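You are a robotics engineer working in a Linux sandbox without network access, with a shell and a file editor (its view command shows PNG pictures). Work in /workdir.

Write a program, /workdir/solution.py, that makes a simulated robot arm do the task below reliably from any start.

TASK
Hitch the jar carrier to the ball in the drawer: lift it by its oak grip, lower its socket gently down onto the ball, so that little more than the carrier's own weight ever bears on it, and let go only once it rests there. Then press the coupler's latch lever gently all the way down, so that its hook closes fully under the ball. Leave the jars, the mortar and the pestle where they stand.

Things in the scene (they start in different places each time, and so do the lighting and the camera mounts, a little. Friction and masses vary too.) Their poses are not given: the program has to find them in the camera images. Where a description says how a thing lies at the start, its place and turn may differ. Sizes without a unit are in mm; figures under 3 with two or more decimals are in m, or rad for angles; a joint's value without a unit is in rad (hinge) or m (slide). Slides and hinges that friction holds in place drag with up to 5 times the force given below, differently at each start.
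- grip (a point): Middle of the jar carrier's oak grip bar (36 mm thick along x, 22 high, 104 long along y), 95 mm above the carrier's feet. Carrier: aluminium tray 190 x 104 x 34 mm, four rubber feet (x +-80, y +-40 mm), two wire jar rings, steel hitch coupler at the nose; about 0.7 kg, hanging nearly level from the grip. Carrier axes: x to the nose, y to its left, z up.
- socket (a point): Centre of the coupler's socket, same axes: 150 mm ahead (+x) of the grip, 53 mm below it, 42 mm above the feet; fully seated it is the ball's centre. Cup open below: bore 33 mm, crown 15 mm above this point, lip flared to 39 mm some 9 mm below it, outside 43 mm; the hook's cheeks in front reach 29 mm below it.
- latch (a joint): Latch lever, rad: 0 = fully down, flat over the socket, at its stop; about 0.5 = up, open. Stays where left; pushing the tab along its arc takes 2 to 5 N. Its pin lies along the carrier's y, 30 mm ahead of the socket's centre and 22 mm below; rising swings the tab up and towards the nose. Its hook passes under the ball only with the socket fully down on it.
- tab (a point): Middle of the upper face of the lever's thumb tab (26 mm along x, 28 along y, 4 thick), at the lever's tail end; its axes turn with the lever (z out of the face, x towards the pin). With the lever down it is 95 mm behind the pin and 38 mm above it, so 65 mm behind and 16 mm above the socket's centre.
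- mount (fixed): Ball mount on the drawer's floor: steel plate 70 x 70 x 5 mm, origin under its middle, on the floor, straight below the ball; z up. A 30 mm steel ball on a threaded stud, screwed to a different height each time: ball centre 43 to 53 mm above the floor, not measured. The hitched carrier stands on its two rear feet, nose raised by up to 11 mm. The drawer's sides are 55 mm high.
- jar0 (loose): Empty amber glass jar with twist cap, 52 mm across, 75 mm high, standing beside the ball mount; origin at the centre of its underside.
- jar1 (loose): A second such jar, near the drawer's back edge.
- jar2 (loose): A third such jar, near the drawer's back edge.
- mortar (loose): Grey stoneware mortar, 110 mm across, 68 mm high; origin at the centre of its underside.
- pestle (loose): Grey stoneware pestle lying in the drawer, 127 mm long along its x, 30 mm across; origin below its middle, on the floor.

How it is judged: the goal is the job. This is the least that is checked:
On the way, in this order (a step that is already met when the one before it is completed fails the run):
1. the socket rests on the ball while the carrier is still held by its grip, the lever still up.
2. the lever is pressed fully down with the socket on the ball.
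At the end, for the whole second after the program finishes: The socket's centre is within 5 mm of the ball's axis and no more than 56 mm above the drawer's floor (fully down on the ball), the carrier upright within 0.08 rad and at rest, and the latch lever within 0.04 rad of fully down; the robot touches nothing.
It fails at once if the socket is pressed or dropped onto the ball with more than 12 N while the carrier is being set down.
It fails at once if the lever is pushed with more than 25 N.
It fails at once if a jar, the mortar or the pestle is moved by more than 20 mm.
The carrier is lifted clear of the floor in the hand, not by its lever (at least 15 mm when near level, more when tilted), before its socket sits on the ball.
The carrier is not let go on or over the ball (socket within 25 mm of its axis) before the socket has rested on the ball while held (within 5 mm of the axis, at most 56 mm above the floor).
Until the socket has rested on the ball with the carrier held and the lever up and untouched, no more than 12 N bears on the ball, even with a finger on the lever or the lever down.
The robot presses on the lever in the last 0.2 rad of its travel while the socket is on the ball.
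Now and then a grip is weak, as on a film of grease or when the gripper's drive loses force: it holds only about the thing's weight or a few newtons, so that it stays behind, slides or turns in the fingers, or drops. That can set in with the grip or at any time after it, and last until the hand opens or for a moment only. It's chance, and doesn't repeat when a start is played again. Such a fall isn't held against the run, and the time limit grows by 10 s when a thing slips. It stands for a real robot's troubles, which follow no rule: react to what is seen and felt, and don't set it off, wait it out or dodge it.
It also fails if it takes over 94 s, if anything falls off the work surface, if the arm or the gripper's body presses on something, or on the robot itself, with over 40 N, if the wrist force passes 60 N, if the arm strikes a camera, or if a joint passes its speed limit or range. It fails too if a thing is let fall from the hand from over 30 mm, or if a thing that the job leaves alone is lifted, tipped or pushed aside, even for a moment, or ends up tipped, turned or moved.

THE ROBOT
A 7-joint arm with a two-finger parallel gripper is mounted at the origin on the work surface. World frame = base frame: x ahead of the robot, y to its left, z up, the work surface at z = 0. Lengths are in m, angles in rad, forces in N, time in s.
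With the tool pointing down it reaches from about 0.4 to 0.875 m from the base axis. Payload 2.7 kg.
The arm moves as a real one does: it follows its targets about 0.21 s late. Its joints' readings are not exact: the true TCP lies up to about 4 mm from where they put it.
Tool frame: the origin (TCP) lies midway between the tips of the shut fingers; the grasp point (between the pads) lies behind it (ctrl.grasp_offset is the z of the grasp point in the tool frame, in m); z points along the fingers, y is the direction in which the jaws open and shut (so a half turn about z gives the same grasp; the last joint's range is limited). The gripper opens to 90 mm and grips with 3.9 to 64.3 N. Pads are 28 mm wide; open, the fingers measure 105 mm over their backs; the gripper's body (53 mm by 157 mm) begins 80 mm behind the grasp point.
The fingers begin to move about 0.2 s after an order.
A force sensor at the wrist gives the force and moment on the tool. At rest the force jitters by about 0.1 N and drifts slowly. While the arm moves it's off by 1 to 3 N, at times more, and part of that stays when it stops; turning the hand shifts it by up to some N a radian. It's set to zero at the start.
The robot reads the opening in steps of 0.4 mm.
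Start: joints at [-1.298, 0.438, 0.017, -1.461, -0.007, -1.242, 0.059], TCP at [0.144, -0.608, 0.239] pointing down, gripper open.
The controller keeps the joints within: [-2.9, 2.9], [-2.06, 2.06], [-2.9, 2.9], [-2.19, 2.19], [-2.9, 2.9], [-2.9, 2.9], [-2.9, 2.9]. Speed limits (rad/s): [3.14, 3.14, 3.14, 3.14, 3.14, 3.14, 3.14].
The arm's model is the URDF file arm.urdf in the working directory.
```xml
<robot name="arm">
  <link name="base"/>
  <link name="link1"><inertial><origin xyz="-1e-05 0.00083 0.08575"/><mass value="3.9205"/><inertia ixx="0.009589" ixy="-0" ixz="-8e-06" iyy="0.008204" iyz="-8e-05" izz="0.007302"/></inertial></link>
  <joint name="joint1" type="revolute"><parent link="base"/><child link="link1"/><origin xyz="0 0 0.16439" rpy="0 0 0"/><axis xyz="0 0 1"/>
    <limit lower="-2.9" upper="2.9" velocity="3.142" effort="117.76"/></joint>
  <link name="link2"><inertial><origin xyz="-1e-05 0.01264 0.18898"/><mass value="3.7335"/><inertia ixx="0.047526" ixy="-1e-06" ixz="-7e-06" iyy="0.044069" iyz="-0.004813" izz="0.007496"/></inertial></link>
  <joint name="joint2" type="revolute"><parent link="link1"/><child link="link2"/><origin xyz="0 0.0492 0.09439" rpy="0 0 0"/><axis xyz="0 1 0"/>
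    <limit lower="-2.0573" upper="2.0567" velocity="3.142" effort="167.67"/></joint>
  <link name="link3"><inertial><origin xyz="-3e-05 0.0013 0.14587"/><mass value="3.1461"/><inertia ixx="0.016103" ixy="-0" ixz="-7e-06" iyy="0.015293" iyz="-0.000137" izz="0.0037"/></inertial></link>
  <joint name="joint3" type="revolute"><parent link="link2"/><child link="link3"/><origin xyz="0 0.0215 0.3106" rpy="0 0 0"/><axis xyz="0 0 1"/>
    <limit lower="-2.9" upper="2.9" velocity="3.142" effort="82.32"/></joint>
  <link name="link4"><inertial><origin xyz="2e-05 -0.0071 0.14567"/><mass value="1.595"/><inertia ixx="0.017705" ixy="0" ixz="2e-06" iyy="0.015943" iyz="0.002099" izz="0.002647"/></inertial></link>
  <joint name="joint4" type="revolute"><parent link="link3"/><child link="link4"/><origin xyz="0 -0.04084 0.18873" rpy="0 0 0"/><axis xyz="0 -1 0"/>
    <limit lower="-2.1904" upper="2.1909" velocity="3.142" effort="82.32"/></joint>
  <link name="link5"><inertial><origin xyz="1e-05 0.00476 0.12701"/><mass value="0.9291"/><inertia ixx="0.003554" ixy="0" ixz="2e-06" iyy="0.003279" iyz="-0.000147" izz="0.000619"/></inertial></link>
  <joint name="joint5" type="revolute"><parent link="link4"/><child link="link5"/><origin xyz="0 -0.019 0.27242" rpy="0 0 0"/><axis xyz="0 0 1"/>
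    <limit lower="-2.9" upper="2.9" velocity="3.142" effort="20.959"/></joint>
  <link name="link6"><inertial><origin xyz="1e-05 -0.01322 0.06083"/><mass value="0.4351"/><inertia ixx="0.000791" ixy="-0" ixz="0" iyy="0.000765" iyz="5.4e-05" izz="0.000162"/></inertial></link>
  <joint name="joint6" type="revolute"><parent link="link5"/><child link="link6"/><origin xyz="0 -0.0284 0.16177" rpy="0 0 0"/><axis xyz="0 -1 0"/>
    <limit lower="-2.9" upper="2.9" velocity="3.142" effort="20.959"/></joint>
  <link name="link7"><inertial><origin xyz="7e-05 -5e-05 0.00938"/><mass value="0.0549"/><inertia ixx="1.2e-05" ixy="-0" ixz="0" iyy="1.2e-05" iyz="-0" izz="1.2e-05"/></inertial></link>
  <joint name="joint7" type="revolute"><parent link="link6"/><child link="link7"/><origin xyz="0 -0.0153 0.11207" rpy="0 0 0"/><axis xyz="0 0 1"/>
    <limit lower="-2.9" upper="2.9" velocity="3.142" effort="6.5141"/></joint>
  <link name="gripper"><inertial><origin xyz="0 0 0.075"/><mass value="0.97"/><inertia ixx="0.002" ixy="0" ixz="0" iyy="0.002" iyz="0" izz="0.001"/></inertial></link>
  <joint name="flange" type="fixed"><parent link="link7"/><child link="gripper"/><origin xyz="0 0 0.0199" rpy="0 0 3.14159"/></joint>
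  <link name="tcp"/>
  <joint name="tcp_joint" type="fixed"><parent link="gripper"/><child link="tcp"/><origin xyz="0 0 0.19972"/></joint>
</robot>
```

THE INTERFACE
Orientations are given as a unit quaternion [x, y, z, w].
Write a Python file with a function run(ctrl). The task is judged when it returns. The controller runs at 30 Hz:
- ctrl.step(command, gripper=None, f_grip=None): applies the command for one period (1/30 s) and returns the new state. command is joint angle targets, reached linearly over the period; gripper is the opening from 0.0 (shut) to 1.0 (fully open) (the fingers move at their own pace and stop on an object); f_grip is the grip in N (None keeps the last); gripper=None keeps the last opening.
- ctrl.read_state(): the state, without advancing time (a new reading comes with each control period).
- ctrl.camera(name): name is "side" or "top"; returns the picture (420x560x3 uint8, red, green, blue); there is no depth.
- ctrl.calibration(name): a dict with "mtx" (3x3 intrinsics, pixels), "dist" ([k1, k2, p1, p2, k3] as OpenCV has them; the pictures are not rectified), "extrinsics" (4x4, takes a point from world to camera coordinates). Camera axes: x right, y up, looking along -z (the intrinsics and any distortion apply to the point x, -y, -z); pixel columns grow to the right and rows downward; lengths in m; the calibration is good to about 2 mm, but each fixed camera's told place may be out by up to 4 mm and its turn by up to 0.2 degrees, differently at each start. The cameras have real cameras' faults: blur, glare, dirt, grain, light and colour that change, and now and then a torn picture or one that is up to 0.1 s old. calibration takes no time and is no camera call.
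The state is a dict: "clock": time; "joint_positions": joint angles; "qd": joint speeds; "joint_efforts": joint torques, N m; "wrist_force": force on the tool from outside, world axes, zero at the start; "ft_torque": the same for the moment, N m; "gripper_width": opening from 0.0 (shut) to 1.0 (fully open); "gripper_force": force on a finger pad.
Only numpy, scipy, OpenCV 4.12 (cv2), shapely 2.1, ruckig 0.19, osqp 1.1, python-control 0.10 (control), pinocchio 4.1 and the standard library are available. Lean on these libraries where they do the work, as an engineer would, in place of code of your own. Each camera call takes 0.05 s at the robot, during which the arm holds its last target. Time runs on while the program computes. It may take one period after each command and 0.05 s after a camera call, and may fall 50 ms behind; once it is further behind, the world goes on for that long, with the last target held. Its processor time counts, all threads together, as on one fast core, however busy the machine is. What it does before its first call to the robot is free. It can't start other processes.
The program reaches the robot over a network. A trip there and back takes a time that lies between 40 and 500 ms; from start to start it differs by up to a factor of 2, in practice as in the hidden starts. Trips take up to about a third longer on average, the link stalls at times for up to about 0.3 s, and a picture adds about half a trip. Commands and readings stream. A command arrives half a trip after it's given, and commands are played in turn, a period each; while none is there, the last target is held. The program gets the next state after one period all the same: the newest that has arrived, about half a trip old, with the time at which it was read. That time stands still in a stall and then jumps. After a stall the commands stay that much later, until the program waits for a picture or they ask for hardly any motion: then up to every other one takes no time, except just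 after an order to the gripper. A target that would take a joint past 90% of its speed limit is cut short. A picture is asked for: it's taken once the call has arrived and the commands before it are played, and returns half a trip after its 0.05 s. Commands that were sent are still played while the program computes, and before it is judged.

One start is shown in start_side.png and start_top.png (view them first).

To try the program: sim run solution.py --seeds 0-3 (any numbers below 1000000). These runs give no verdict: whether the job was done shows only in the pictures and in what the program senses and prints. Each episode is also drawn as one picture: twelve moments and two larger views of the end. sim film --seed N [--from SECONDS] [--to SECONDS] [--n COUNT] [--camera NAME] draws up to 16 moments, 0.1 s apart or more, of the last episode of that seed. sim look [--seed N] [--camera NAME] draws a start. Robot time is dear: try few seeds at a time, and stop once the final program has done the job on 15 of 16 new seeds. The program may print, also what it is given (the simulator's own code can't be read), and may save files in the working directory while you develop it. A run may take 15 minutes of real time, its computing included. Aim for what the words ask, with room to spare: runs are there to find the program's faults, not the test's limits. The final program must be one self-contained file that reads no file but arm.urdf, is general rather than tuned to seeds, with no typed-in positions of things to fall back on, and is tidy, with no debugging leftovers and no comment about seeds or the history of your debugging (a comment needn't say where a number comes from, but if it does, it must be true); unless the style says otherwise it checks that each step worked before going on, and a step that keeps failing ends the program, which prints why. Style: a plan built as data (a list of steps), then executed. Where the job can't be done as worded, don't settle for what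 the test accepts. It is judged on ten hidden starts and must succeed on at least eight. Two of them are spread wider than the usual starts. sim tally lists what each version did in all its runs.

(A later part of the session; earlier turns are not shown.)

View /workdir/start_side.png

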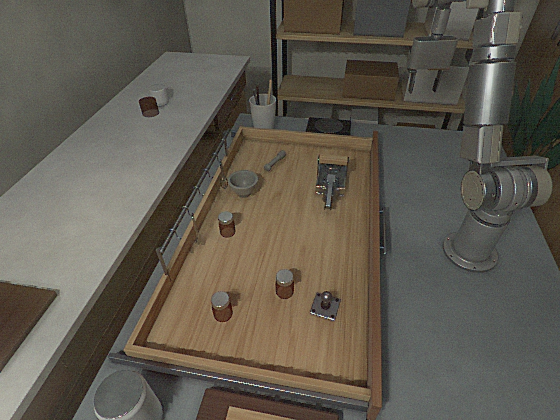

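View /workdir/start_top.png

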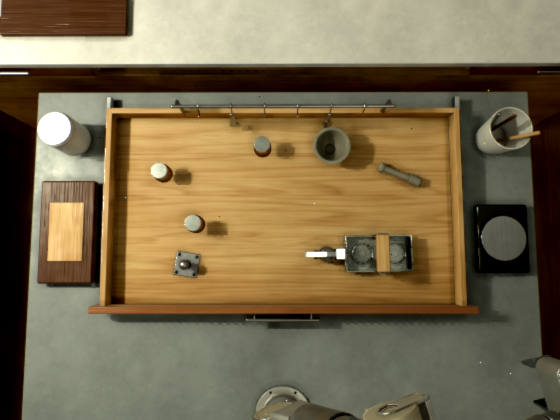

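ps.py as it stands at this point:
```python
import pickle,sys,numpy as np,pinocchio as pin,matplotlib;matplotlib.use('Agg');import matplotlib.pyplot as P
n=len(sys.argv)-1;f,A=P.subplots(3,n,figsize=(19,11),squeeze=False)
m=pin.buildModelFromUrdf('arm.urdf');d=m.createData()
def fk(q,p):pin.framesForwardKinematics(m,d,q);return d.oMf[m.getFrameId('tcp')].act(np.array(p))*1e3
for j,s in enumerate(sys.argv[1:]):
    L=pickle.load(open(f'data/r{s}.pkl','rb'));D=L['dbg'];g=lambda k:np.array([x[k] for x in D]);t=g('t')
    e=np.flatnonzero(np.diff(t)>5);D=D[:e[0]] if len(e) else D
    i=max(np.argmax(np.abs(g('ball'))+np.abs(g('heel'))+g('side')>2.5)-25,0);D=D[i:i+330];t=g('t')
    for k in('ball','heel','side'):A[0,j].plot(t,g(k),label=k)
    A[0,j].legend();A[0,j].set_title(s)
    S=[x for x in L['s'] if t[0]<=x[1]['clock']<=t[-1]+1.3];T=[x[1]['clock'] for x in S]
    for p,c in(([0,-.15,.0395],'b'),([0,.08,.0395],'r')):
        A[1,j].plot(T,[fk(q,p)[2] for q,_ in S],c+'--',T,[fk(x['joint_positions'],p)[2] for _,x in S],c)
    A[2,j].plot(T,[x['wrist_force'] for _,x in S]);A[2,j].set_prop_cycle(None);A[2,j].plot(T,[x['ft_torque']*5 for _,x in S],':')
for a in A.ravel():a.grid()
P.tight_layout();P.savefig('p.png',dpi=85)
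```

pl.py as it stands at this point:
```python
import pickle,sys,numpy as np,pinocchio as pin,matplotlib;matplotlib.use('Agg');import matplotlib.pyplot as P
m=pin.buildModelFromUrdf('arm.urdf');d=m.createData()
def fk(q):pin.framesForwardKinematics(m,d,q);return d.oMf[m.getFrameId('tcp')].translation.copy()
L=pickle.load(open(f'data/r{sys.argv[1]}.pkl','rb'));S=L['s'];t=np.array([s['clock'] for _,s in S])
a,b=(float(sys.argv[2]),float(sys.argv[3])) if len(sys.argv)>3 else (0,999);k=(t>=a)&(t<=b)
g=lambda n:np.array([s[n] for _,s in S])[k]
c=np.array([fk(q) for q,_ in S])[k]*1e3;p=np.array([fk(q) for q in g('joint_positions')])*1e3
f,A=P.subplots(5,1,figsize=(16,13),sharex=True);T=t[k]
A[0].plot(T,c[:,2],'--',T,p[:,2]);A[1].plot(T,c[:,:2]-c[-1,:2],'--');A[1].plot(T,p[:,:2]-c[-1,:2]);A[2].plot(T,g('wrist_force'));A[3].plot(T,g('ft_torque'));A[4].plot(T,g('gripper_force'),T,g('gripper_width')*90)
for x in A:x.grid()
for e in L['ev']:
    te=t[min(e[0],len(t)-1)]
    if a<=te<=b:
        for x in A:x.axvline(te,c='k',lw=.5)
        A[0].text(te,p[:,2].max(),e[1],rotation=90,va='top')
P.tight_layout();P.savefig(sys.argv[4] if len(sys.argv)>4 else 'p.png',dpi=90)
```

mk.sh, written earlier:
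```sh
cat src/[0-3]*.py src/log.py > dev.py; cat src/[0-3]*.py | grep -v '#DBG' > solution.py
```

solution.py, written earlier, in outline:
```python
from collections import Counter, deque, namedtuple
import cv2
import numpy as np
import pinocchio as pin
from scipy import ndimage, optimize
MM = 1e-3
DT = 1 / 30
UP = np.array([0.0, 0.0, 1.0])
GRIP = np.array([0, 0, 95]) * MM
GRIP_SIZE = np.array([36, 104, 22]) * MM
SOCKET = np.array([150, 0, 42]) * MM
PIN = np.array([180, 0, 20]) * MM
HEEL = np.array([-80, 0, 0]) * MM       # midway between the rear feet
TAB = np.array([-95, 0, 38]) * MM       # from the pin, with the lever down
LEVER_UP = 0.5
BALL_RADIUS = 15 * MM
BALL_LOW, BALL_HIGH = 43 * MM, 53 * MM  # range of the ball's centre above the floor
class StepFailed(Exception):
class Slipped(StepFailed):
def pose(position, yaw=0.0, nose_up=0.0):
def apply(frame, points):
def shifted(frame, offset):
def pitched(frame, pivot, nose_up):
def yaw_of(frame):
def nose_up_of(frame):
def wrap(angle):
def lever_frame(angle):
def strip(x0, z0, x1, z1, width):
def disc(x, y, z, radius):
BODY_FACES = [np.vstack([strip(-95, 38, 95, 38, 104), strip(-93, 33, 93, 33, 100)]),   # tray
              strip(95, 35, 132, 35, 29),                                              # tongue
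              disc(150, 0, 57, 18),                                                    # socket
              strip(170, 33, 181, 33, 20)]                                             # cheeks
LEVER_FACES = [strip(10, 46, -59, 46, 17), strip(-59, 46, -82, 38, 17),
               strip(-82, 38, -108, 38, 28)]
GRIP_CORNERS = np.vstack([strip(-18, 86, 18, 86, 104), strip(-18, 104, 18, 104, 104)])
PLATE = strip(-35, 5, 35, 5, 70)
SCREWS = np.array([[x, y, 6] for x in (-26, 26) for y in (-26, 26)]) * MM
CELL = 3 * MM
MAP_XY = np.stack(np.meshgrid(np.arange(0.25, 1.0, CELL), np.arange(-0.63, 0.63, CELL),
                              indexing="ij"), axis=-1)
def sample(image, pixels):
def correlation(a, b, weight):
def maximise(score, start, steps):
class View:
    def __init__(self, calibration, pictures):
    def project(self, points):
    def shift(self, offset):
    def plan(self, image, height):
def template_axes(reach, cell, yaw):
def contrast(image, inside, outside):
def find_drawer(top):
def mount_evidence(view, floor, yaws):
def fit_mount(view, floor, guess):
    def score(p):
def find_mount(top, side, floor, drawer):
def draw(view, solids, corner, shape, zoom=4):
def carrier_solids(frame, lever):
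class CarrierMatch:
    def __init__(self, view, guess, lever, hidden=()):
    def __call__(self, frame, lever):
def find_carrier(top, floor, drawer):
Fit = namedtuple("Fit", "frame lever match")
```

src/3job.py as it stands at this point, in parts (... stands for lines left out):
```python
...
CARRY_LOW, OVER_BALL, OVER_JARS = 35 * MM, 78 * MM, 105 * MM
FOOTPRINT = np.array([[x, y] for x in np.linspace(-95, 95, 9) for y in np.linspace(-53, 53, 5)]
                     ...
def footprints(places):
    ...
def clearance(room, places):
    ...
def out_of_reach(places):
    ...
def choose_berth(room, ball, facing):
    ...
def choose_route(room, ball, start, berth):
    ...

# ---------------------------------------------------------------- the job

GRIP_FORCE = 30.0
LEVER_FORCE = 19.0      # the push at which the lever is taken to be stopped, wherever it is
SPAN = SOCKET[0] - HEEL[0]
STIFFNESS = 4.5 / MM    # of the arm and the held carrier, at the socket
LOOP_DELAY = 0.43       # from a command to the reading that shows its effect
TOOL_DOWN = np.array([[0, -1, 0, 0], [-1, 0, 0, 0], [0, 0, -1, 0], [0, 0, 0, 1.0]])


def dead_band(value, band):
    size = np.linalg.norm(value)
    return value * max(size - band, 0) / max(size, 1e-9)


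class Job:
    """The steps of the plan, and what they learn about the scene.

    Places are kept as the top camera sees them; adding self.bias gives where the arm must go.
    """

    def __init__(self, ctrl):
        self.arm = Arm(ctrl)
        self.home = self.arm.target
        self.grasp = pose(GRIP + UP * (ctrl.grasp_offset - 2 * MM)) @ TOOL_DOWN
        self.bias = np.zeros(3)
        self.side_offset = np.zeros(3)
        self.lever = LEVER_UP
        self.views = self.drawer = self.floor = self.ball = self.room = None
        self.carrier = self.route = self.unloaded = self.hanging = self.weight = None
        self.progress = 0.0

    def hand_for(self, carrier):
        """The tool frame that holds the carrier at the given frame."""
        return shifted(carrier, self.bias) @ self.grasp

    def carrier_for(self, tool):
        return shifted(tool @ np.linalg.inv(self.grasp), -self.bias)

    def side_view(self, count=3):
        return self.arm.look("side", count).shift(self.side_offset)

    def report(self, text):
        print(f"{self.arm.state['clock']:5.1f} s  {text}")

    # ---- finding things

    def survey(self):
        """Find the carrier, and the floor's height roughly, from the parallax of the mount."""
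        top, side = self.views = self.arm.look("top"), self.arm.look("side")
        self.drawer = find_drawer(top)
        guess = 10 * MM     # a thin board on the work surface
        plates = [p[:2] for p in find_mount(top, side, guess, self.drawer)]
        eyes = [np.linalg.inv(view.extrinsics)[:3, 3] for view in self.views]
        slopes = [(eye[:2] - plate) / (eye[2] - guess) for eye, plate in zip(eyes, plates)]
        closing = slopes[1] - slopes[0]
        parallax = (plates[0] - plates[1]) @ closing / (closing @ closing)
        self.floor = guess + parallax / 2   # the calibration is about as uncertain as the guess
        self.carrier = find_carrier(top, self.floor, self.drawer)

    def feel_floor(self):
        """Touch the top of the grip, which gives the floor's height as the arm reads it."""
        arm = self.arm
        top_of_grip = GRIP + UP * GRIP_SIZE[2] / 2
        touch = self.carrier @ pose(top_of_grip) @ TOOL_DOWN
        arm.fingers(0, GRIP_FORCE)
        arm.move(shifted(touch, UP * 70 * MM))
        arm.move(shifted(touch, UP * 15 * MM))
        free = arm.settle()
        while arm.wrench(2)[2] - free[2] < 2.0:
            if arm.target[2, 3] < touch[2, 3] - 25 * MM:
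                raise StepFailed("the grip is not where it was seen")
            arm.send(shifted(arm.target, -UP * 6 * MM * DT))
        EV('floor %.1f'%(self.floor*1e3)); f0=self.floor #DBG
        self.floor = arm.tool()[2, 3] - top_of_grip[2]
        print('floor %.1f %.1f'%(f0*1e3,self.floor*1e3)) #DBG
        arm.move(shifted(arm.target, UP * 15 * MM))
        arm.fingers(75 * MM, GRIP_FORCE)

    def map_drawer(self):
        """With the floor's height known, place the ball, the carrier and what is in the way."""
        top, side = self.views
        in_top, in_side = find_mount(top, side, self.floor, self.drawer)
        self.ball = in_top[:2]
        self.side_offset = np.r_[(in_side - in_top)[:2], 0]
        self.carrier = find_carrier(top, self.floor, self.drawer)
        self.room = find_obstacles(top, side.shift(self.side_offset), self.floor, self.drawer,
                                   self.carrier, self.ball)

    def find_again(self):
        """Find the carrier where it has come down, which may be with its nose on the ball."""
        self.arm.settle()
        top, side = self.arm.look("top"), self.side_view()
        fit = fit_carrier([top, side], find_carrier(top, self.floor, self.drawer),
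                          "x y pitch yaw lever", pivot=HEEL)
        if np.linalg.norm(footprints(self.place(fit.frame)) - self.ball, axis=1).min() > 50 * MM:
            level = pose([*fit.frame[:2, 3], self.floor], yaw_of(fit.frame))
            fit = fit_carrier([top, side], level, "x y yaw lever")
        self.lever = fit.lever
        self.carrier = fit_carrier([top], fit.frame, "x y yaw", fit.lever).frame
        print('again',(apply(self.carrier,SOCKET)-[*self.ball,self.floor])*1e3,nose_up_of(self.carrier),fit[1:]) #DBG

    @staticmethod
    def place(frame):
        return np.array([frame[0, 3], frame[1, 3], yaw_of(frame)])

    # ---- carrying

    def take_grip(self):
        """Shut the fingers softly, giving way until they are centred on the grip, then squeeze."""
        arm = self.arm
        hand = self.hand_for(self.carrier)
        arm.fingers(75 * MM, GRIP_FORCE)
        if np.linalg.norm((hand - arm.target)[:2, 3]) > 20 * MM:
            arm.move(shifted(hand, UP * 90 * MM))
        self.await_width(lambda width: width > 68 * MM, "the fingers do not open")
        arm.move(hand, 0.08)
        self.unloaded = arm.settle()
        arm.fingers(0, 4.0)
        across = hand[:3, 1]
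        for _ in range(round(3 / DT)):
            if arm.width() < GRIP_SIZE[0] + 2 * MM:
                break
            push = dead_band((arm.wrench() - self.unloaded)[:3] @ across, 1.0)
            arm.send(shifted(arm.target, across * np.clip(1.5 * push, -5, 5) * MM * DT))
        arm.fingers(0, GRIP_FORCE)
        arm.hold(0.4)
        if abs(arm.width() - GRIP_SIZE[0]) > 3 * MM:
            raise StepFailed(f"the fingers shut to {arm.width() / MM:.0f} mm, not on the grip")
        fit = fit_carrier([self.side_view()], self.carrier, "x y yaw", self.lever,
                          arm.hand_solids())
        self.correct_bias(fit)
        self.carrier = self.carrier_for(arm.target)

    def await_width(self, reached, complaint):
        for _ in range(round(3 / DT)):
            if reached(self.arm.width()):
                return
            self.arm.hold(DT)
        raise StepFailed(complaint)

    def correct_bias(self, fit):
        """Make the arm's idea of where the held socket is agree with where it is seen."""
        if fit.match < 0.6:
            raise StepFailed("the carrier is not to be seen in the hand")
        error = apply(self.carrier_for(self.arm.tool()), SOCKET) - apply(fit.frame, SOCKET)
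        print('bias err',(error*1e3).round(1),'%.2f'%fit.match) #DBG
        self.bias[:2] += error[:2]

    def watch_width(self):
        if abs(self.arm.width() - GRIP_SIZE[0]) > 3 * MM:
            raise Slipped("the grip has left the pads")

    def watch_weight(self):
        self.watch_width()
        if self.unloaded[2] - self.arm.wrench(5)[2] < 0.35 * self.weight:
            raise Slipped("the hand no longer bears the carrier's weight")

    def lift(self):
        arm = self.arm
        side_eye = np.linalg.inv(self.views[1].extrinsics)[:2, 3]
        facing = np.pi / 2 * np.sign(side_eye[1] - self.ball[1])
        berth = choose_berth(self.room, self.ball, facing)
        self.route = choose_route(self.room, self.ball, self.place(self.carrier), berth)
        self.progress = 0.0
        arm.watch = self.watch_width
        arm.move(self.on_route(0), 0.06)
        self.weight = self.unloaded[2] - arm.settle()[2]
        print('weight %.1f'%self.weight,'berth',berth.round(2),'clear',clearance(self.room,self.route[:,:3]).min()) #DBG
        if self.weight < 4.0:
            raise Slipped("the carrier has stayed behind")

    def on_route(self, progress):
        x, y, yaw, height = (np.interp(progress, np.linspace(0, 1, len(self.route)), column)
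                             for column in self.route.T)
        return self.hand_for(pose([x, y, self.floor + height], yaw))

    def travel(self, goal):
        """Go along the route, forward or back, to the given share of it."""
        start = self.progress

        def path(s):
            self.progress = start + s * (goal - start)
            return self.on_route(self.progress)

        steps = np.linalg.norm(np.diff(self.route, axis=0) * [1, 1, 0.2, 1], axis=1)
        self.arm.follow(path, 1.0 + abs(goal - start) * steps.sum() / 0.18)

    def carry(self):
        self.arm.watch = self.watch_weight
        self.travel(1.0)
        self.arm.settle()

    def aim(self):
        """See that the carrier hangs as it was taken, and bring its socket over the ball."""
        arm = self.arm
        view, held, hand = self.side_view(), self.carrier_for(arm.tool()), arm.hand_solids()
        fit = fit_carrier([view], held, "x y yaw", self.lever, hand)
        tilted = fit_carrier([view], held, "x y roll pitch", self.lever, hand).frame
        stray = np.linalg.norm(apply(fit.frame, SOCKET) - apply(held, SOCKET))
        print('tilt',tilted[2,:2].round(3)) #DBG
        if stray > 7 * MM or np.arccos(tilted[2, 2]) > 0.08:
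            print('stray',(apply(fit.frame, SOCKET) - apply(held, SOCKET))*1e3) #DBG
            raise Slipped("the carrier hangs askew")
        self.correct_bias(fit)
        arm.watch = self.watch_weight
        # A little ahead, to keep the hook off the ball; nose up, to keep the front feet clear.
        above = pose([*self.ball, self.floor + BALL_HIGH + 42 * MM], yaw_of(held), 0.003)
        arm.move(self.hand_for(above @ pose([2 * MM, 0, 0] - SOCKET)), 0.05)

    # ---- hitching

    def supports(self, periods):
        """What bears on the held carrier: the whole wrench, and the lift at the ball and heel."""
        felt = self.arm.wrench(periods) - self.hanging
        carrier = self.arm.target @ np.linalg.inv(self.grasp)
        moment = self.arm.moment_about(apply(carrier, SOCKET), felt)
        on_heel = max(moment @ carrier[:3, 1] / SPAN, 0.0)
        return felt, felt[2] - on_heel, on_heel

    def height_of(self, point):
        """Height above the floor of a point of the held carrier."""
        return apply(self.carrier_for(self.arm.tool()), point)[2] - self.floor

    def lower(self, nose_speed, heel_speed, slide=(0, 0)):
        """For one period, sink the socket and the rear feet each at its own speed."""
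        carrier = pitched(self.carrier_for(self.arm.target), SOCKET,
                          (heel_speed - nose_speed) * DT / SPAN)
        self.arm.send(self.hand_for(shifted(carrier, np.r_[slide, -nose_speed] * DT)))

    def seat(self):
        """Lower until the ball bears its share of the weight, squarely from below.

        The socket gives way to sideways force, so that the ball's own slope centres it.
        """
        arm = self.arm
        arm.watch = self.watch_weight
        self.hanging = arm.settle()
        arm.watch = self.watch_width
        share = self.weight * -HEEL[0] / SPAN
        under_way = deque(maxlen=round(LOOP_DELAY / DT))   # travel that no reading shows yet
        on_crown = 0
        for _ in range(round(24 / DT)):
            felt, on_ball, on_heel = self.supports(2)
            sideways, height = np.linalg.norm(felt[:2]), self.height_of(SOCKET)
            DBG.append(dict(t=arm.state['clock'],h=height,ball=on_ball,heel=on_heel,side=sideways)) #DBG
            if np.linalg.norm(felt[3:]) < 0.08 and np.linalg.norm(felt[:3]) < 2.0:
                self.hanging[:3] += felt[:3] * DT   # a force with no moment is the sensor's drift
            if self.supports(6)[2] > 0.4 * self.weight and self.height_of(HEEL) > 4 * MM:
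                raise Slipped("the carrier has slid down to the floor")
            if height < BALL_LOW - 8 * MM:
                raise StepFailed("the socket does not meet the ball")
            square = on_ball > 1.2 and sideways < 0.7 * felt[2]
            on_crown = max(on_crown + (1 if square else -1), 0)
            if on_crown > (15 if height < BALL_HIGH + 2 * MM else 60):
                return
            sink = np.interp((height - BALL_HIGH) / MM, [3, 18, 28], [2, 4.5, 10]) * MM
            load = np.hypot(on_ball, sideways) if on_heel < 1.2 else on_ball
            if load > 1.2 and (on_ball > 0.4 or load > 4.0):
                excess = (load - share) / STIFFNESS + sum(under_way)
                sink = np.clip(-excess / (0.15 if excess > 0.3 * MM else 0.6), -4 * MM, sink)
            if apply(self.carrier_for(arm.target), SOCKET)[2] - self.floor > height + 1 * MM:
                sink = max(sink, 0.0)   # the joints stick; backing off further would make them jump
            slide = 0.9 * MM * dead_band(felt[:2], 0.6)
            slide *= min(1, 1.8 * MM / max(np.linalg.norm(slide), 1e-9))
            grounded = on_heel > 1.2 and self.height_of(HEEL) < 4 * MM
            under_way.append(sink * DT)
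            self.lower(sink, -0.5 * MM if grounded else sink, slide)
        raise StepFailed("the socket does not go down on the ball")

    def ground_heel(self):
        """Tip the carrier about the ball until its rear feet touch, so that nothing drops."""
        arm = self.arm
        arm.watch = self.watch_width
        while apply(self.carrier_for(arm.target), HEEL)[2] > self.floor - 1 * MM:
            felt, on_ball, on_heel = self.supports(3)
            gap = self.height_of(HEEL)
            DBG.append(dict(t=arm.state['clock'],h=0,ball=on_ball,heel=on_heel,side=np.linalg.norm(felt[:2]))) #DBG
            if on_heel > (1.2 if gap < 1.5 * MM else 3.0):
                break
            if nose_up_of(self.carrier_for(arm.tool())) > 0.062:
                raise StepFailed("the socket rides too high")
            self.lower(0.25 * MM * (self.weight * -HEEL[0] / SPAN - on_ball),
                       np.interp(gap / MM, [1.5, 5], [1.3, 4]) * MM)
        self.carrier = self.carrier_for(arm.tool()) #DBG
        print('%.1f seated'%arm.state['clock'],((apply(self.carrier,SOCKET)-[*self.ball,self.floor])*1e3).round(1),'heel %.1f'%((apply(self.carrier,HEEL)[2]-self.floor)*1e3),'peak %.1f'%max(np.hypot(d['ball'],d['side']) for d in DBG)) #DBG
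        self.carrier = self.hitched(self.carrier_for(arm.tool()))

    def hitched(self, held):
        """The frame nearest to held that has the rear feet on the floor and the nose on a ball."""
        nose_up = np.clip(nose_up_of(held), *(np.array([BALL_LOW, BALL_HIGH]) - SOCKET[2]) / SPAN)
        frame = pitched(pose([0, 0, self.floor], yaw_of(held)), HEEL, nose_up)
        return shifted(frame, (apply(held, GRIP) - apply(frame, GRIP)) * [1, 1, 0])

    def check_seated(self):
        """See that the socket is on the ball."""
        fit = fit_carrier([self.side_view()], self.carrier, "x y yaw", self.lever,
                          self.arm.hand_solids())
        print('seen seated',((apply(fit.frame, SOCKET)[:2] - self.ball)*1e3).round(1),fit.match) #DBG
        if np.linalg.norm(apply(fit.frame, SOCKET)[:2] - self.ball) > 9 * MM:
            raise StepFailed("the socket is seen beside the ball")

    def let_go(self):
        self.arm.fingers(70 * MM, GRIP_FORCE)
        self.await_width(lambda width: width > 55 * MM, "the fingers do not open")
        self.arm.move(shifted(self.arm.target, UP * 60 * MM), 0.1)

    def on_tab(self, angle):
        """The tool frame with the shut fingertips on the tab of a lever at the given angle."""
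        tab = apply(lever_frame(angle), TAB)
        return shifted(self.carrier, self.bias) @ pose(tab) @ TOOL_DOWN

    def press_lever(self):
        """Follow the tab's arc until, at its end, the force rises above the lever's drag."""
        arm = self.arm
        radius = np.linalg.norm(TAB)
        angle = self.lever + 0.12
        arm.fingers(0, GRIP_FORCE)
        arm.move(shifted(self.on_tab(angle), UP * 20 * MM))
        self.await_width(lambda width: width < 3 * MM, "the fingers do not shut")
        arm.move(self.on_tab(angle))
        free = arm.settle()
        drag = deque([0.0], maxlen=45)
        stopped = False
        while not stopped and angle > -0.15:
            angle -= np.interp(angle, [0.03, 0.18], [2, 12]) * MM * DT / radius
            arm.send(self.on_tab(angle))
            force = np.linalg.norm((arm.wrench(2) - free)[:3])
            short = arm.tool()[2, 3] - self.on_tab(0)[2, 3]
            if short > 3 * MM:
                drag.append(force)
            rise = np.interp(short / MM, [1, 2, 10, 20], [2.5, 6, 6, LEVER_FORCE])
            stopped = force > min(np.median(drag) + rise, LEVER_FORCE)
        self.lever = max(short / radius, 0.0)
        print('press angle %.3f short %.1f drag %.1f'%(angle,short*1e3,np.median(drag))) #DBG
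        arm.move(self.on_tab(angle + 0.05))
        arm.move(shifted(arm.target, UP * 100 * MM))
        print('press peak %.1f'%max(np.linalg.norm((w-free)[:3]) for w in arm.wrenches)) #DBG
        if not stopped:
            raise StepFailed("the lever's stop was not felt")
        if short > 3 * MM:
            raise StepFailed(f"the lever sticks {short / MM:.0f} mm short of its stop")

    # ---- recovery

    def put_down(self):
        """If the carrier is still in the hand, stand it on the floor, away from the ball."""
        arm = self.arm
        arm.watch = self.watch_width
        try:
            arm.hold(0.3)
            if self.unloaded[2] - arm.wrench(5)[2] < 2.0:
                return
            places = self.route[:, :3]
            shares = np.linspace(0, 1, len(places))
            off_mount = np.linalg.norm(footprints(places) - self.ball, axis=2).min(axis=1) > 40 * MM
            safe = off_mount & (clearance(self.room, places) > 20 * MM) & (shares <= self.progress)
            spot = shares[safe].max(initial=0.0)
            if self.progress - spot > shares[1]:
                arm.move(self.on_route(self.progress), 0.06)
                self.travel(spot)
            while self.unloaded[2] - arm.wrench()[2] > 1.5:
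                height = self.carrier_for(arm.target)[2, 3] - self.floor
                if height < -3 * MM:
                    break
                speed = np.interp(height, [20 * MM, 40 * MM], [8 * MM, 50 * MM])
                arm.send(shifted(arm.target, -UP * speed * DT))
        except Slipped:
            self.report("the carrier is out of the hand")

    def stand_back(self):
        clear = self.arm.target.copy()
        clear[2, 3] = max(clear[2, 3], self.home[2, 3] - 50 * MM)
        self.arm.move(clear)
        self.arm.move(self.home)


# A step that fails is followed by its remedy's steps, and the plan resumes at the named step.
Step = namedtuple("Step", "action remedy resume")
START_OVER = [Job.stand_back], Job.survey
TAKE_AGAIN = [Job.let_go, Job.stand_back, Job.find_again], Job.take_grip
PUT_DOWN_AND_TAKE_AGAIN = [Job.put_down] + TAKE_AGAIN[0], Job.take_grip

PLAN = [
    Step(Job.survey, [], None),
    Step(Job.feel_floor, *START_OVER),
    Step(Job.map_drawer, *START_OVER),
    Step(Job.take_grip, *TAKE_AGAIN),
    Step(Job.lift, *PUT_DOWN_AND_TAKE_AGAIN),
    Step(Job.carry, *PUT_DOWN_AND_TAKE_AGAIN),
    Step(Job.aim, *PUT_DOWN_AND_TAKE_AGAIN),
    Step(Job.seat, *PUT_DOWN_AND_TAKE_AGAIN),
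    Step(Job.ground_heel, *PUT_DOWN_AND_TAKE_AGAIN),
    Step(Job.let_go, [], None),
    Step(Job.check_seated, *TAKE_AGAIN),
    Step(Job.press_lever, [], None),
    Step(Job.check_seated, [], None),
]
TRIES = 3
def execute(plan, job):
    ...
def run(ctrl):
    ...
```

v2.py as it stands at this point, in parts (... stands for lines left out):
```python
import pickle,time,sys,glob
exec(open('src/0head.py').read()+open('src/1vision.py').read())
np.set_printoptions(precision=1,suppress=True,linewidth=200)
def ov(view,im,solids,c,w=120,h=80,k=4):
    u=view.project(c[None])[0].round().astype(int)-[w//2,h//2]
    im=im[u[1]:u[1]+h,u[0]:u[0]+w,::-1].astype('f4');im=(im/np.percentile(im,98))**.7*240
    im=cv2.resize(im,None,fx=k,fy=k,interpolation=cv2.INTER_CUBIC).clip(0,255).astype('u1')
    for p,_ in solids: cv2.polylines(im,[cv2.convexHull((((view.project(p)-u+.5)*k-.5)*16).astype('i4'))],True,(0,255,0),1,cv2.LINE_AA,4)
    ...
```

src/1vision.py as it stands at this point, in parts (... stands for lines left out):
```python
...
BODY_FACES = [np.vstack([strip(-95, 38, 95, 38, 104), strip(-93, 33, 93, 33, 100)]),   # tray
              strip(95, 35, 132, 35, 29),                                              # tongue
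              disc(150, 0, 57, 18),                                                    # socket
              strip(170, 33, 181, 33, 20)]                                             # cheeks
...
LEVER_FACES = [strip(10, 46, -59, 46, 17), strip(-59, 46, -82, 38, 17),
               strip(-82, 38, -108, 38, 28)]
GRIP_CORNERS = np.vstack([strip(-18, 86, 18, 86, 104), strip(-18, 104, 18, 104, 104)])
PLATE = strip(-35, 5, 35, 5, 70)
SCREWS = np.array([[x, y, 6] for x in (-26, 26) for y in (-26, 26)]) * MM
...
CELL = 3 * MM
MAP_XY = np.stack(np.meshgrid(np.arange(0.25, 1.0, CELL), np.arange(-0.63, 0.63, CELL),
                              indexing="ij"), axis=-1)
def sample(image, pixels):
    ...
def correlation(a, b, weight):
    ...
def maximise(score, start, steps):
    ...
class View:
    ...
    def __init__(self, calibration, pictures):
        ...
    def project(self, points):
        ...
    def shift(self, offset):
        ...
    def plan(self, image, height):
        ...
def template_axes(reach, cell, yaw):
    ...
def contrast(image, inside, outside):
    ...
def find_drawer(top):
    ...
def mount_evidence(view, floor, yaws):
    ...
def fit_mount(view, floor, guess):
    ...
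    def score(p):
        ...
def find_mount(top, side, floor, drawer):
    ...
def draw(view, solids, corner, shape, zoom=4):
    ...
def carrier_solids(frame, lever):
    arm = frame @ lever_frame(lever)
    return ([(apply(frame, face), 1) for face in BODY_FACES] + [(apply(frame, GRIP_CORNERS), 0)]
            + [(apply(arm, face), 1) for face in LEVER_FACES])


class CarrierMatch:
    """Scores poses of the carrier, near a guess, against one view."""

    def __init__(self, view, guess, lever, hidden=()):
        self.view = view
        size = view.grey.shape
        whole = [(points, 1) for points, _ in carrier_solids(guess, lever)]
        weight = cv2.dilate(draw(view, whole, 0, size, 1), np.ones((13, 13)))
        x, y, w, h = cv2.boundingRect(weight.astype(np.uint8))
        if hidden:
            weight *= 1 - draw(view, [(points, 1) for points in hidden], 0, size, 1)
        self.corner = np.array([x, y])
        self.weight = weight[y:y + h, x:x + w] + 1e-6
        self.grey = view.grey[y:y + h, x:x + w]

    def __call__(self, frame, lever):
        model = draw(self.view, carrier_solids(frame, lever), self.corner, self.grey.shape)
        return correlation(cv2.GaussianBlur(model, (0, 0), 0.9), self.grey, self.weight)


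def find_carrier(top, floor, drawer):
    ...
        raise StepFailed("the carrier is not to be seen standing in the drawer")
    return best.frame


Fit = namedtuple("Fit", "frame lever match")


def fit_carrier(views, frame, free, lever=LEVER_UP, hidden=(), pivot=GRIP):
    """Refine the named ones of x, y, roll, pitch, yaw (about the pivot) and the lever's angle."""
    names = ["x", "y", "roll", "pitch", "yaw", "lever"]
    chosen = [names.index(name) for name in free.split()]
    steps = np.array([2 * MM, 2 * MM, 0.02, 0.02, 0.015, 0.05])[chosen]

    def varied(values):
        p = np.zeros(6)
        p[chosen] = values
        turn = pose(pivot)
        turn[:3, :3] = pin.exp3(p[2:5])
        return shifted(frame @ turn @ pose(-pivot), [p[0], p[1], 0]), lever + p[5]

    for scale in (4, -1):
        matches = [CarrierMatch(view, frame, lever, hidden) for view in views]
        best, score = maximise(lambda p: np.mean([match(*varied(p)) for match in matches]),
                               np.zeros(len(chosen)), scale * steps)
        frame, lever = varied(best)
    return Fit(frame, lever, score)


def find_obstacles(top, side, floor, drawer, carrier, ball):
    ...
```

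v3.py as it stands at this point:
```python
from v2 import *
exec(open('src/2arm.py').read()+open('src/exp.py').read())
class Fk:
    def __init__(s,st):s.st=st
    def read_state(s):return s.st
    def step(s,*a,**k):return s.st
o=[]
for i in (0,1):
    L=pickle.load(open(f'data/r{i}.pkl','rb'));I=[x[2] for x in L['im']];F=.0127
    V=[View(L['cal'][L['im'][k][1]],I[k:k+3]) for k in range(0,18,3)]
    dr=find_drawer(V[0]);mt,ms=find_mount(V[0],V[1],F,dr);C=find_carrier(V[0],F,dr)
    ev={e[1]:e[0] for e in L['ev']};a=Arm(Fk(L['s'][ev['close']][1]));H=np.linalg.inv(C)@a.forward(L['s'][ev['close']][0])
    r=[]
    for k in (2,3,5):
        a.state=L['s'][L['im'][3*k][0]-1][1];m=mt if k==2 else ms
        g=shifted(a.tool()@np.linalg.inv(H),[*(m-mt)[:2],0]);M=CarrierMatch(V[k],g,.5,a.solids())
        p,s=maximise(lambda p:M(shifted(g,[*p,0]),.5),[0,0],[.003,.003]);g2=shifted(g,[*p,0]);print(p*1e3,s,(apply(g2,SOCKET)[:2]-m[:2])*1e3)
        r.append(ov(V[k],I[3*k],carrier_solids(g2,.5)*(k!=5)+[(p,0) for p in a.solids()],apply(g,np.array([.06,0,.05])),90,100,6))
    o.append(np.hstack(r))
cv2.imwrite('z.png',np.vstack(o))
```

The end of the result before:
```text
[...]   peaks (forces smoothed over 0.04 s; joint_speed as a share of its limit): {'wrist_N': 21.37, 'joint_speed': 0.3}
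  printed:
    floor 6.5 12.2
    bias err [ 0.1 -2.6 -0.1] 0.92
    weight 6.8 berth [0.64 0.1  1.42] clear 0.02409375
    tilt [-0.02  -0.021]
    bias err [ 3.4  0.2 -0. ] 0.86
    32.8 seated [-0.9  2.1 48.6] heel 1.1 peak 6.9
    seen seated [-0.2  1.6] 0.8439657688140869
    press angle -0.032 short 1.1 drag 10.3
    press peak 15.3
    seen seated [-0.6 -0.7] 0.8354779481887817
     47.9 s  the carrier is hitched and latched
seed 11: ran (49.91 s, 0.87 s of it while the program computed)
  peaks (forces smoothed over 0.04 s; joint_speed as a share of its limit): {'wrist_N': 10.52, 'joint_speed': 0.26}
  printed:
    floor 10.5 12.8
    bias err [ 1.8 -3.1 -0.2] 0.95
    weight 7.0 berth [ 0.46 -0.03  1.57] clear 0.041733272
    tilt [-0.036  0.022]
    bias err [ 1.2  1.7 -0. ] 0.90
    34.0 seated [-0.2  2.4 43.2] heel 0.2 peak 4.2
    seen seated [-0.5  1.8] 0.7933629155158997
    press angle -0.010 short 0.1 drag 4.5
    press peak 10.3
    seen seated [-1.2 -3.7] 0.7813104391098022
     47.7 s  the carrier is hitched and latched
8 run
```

```bash
cd /workdir; python ps.py 4 9 10; python pl.py 7 10 42 z.png; cat > pk.py <<'E'
import pickle,sys,numpy as np
for s in sys.argv[1:]:
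    L=pickle.load(open(f'data/r{s}.pkl','rb'));F=np.array([np.linalg.norm(x['wrist_force']) for _,x in L['s']]);e=L['ev']+[(len(F),'')]
    print(s,' | '.join('%s %.0fs %.0fN'%(a[1],L['s'][a[0]][1]['clock'],F[a[0]:b[0]].max()) for a,b in zip(e,e[1:]) if b[0]>a[0]))
E
python pk.py 4 5 6 7 8 9 10 11
```

View /workdir/p.png

View /workdir/z.png

```text
4 feel floor 2s 4N | floor 8.1 8s 13N | take grip 9s 5N | lift 13s 8N | carry 14s 9N | aim 18s 7N | seat 19s 8N | ground heel 31s 6N | let go 33s 3N | press lever 35s 15N
5 feel floor 2s 5N | floor 9.6 8s 14N | take grip 8s 4N | lift 12s 8N | carry 13s 7N | aim 17s 7N | seat 18s 7N | ground heel 33s 4N | let go 34s 5N | press lever 36s 12N
6 feel floor 2s 6N | floor 7.7 8s 16N | take grip 8s 5N | lift 12s 8N | carry 14s 8N | aim 18s 6N | seat 18s 7N | ground heel 28s 4N | let go 32s 3N | press lever 34s 9N
7 feel floor 2s 4N | floor 8.2 7s 12N | take grip 8s 5N | lift 12s 9N | carry 13s 8N | put down 18s 8N | let go 24s 7N | stand back 25s 3N | find again 27s 2N | take grip 30s 5N | lift 36s 8N | carry 38s 8N | aim 41s 8N | seat 42s 8N | ground heel 55s 5N | let go 56s 3N | press lever 58s 10N
8 feel floor 2s 4N | floor 12.3 8s 14N | take grip 9s 2N | lift 13s 9N | carry 14s 8N | aim 19s 7N | seat 19s 8N | ground heel 30s 5N | let go 33s 3N | press lever 35s 15N
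9 feel floor 2s 4N | floor 5.4 7s 15N | take grip 8s 5N | lift 12s 10N | carry 14s 9N | aim 17s 8N | seat 18s 9N | ground heel 31s 4N | let go 33s 5N | press lever 35s 10N
10 feel floor 2s 5N | floor 6.5 7s 21N | take grip 8s 3N | lift 12s 8N | carry 14s 8N | aim 19s 7N | seat 19s 7N | ground heel 31s 3N | let go 33s 11N | press lever 35s 15N
11 feel floor 2s 4N | floor 10.5 8s 11N | take grip 9s 4N | lift 12s 8N | carry 14s 8N | aim 18s 7N | seat 19s 7N | ground heel 33s 4N | let go 34s 4N | press lever 36s 10N
```

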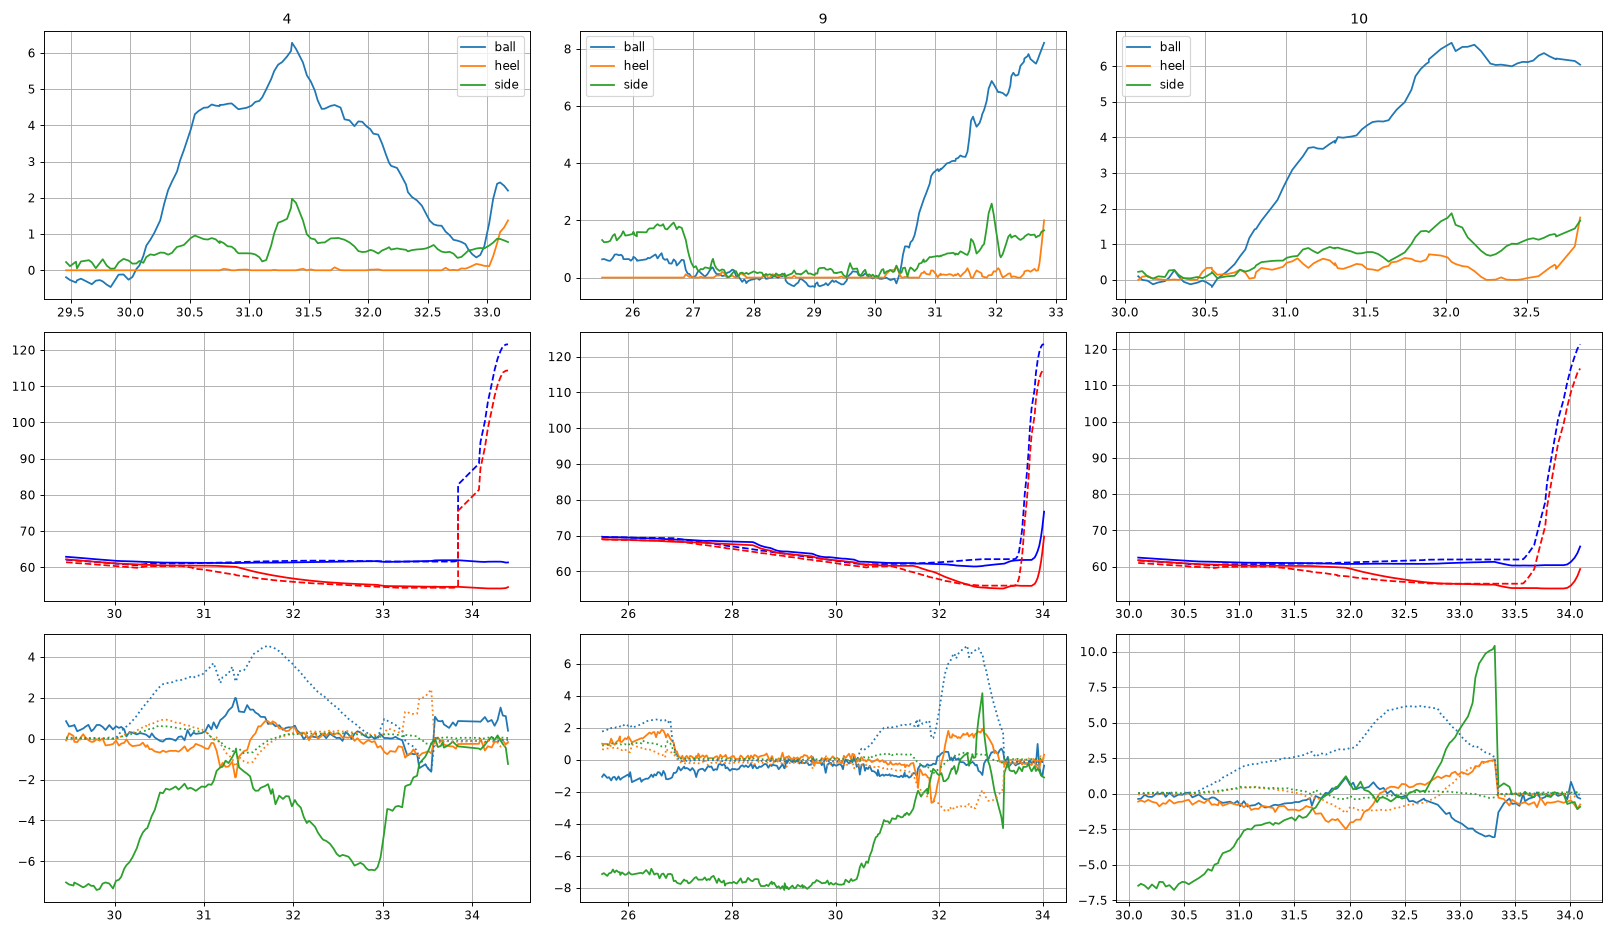

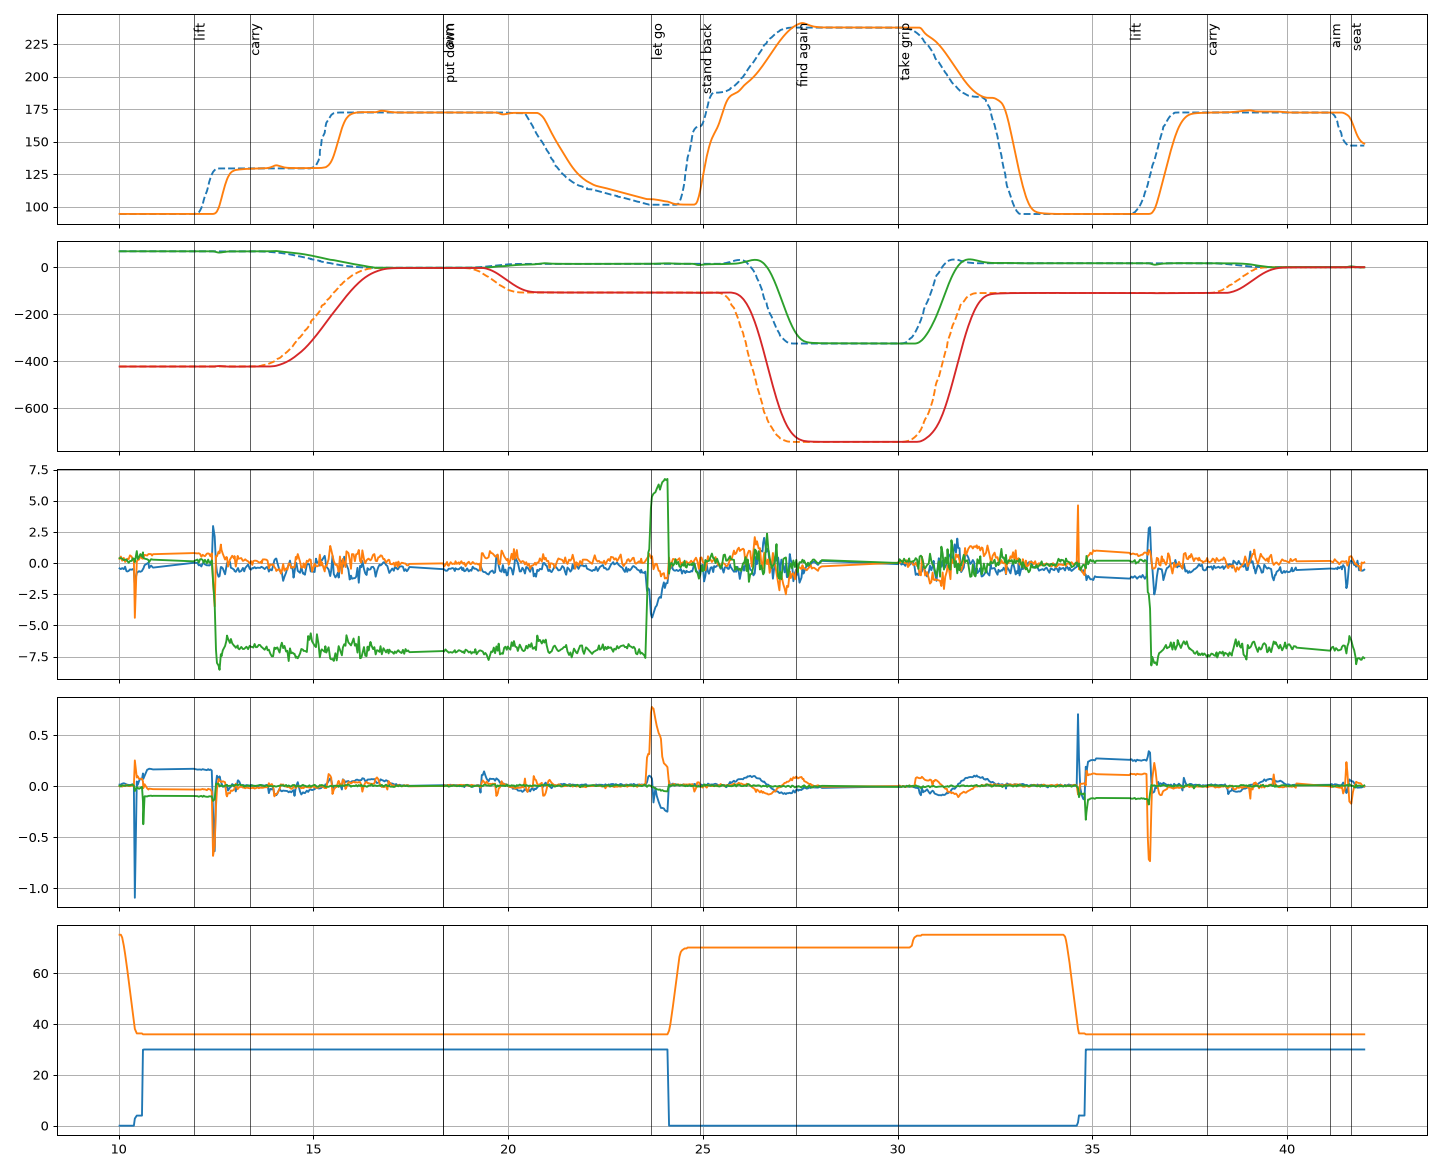

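```bash
cd /workdir; python - <<'E'
s=open('src/3job.py').read()
def cut(a,b,new):
    global s
    i=s.index(a);j=s.index(b,i);s=s[:i]+new+s[j:]
cut('    def height_of(self','    def check_seated','''    def heights(self, tool):
        """Heights above the floor of the socket and the rear feet, for a tool frame."""
        return apply(self.carrier_for(tool), np.array([SOCKET, HEEL]))[:, 2] - self.floor

    def seat(self):
        """Lower until the ball bears its share of the weight, squarely from below.

        The rear feet stop just above the floor and the nose goes on alone, so that the hand never
        presses on both. The socket gives way sideways, so that the ball's own slope centres it.
        """
        arm = self.arm
        arm.watch = self.watch_weight
        self.hanging = arm.settle()
        arm.watch = self.watch_width
        share = self.weight * -HEEL[0] / SPAN
        under_way = deque(maxlen=round(LOOP_DELAY / DT))   # travel that no reading shows yet
        sag = 0.0       # how far the carrier has slid down in the fingers
        on_crown = 0
        for _ in range(round(24 / DT)):
            felt, on_ball, on_heel = self.supports(2)
            sideways = np.linalg.norm(felt[:2])
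            if np.linalg.norm(felt[3:]) < 0.08 and np.linalg.norm(felt[:3]) < 2.0:
                self.hanging[:3] += felt[:3] * DT   # a force with no moment is the sensor's drift
            if min(self.supports(4)[2], felt[2]) > 1.8:
                sag = max(sag, self.heights(arm.tool())[1])
            height = self.heights(arm.tool())[0] - sag
            nose_target, heel_target = self.heights(arm.target) - sag
            DBG.append(dict(t=arm.state['clock'],h=height,ball=on_ball,heel=on_heel,side=sideways)) #DBG
            if sag > 13 * MM:
                raise Slipped("the carrier has slid down to the floor")
            if height < BALL_LOW - 8 * MM:
                raise StepFailed("the socket does not meet the ball")
            square = on_ball > 1.2 and sideways < 0.7 * felt[2]
            on_crown = max(on_crown + (1 if square else -1), 0)
            if on_crown > 20 and height < BALL_HIGH + 2.5 * MM:
                self.carrier = self.carrier_for(arm.tool()) #DBG
                print('%.1f seated'%arm.state['clock'],((apply(self.carrier,SOCKET)-[*self.ball,self.floor])*1e3).round(1),'heel %.1f sag %.1f'%((apply(self.carrier,HEEL)[2]-self.floor)*1e3,sag*1e3),'peak %.1f'%max(np.hypot(d['ball'],d['side']) for d in DBG)) #DBG
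                self.carrier = self.hitched(self.carrier_for(arm.tool()), height)
                return
            if on_crown > 90:
                raise StepFailed("the socket rides too high")

            sink = np.interp((height - BALL_HIGH) / MM, [3, 18, 28], [2, 4.5, 10]) * MM
            load = np.hypot(on_ball, sideways) if on_heel < 1.2 else on_ball
            if load > 1.2 and (on_ball > 0.4 or load > 4.0):
                excess = (load - share) / STIFFNESS + sum(under_way)
                sink = np.clip(-excess / (0.15 if excess > 0.3 * MM else 0.6), -4 * MM, sink)
            if nose_target > height + 1 * MM:
                sink = max(sink, 0.0)   # the joints stick; backing off further would make them jump
            under_way.append(sink * DT)
            heel_sink = np.clip((heel_target - HEEL_GAP) / 0.7, -3 * MM, max(0.93 * sink, 0.0))
            slide = 0.9 * MM * dead_band(felt[:2], 0.6)
            slide *= min(1, 1.8 * MM / max(np.linalg.norm(slide), 1e-9))
            carrier = pitched(self.carrier_for(arm.target), SOCKET, (heel_sink - sink) * DT / SPAN)
            arm.send(self.hand_for(shifted(carrier, np.r_[slide, -sink] * DT)))
        raise StepFailed("the socket does not go down on the ball")

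    def hitched(self, held, ball_height):
        """The frame that the held carrier settles to: socket on the ball, rear feet on the floor."""
        ball_height = np.clip(ball_height, BALL_LOW, BALL_HIGH)
        centre = [*apply(held, SOCKET)[:2], self.floor + ball_height]
        return pose(centre, yaw_of(held), (ball_height - SOCKET[2]) / SPAN) @ pose(-SOCKET)

''')
s=s.replace("    Step(Job.ground_heel, *PUT_DOWN_AND_TAKE_AGAIN),\n","")
s=s.replace("LOOP_DELAY =","HEEL_GAP = 1.8 * MM     # left under the rear feet until the fingers open\nLOOP_DELAY =")
s=s.replace("yaw_of(held), 0.003)","yaw_of(held), 0.063)").replace("# A little ahead, to keep the hook off the ball; nose up, to keep the front feet clear.","# Nose up, and a little ahead, which keeps the hook off the ball.")
s=s.replace("-UP * 6 * MM * DT","-UP * 4 * MM * DT").replace("tilted[2, 2]) > 0.08","tilted[2, 2]) > 0.1")
open('src/3job.py','w').write(s)
s=open('src/1vision.py').read()
s=s.replace('''against one view."""

    def __init__(self, view, guess, lever, hidden=()):
        self.view = view
''','''against one view.

    hidden lists solids whose pixels are left out; behind lists grey faces under the carrier.
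    """

    def __init__(self, view, guess, lever, hidden, behind):
        self.view = view
        self.behind = [(points, 1) for points in behind]
''').replace("        model = draw(self.view, carrier_solids(frame, lever), self.corner,","        solids = self.behind + carrier_solids(frame, lever)\n        model = draw(self.view, solids, self.corner,").replace("hidden=(), pivot","hidden=(), behind=(), pivot").replace("lever, hidden) for","lever, hidden, behind) for")
open('src/1vision.py','w').write(s)
E
sh mk.sh; cat > v5.py <<'E'
import pickle
from solution import *
np.set_printoptions(precision=1,suppress=True,linewidth=200)
class Fk:
    grasp_offset=-.0115
    def __init__(s,st):s.st=st
    def read_state(s):return s.st
    def step(s,*a,**k):return s.st
for i in (0,2,3,4,5,6,8,9,10,11):
    L=pickle.load(open(f'data/r{i}.pkl','rb'));I=[x[2] for x in L['im']];F=.0126
    V=[View(L['cal'][L['im'][k][1]],I[k:k+3]) for k in range(0,18,3)];J=Job(Fk(L['s'][0][1]));a=J.arm
    mt,ms=find_mount(V[0],V[1],F,find_drawer(V[0]));pl=apply(pose([*mt[:2],F],mt[2]),PLATE)
    for v in V[1:]:v.shift(np.r_[(ms-mt)[:2],0])
    ev={e[1]:e[0] for e in L['ev']};a.state=L['s'][ev['let go']][1];S=J.carrier_for(a.tool());b=np.r_[apply(S,SOCKET)[:2]-mt[:2],0];J.bias=b;S=shifted(S,-b);o=[]
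    for beh in ([],[pl]):
      for k in (2,3,4,5):
        a.state=L['s'][L['im'][3*k][0]-1][1];g=J.carrier_for(a.tool()) if k<4 else S
        f=fit_carrier([V[k]],g,'x y yaw',.5*(k<5),a.hand_solids(),beh);o.append('%5.1f %5.1f %.2f'%(*(apply(f.frame,SOCKET)-apply(g,SOCKET))[:2]*1e3,f.match))
    print('%2d'%i,' |'.join(o[:4]),'  ||',' |'.join(o[5:]))
E
python v5.py
```

```text
 0   0.2   4.0 0.94 | -0.3   2.4 0.89 |  0.2   3.0 0.79 | -1.1   0.5 0.75   ||  -0.1   2.4 0.90 | -0.4   1.7 0.92 | -0.2   1.4 0.87
 2  -2.2   2.4 0.92 | -0.8   2.4 0.89 |  0.5   2.0 0.79 | -0.9  -1.2 0.73   ||  -0.8   1.9 0.91 |  0.4   1.2 0.89 |  0.1   0.9 0.82
 3  -0.7   3.0 0.92 | -0.9   2.7 0.88 | -1.4   2.1 0.78 | -1.9  -0.5 0.75   ||  -0.9   1.9 0.91 | -2.0   1.9 0.87 | -1.8   2.3 0.82
 4   0.9   2.2 0.92 | -0.2   2.0 0.84 |  0.2   2.4 0.76 |  0.8  -0.7 0.71   ||  -0.4   2.1 0.86 |  0.4   1.4 0.84 |  0.4   0.7 0.79
 5   1.7   1.6 0.92 |  0.2   1.9 0.91 |  0.7  -0.5 0.79 |  1.1  -4.2 0.77   ||   0.4   2.3 0.93 |  1.1  -0.1 0.89 |  0.6  -2.5 0.85
 6   0.5   1.7 0.92 |  0.0   1.9 0.89 |  1.3   1.7 0.80 | -2.2  -1.0 0.74   ||   0.2   1.1 0.92 |  1.5   2.1 0.90 | -1.9   0.0 0.84
 8  -1.2   2.3 0.94 | -0.3   1.8 0.84 | -0.3   1.5 0.76 | -0.4  -1.2 0.68   ||  -0.4   0.9 0.92 |  0.4  -0.2 0.89 |  0.4   1.2 0.84
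 9   0.3  -0.6 0.94 | -0.3   3.0 0.85 | -1.4   2.3 0.77 | -2.0   1.3 0.77   ||  -0.3   3.0 0.85 |  0.1   0.4 0.89 | -0.1   1.5 0.87
10   2.3   2.7 0.92 | -0.7   3.3 0.87 | -1.0   1.7 0.84 | -0.8   0.2 0.84   ||  -0.6   2.5 0.89 | -0.3   2.1 0.87 | -0.0   1.0 0.88
11   1.0   4.5 0.95 | -0.3   2.7 0.90 | -0.4   2.3 0.79 | -0.8  -2.9 0.78   ||  -0.2   2.9 0.92 |  0.8   1.9 0.88 | -0.5  -1.8 0.88
```

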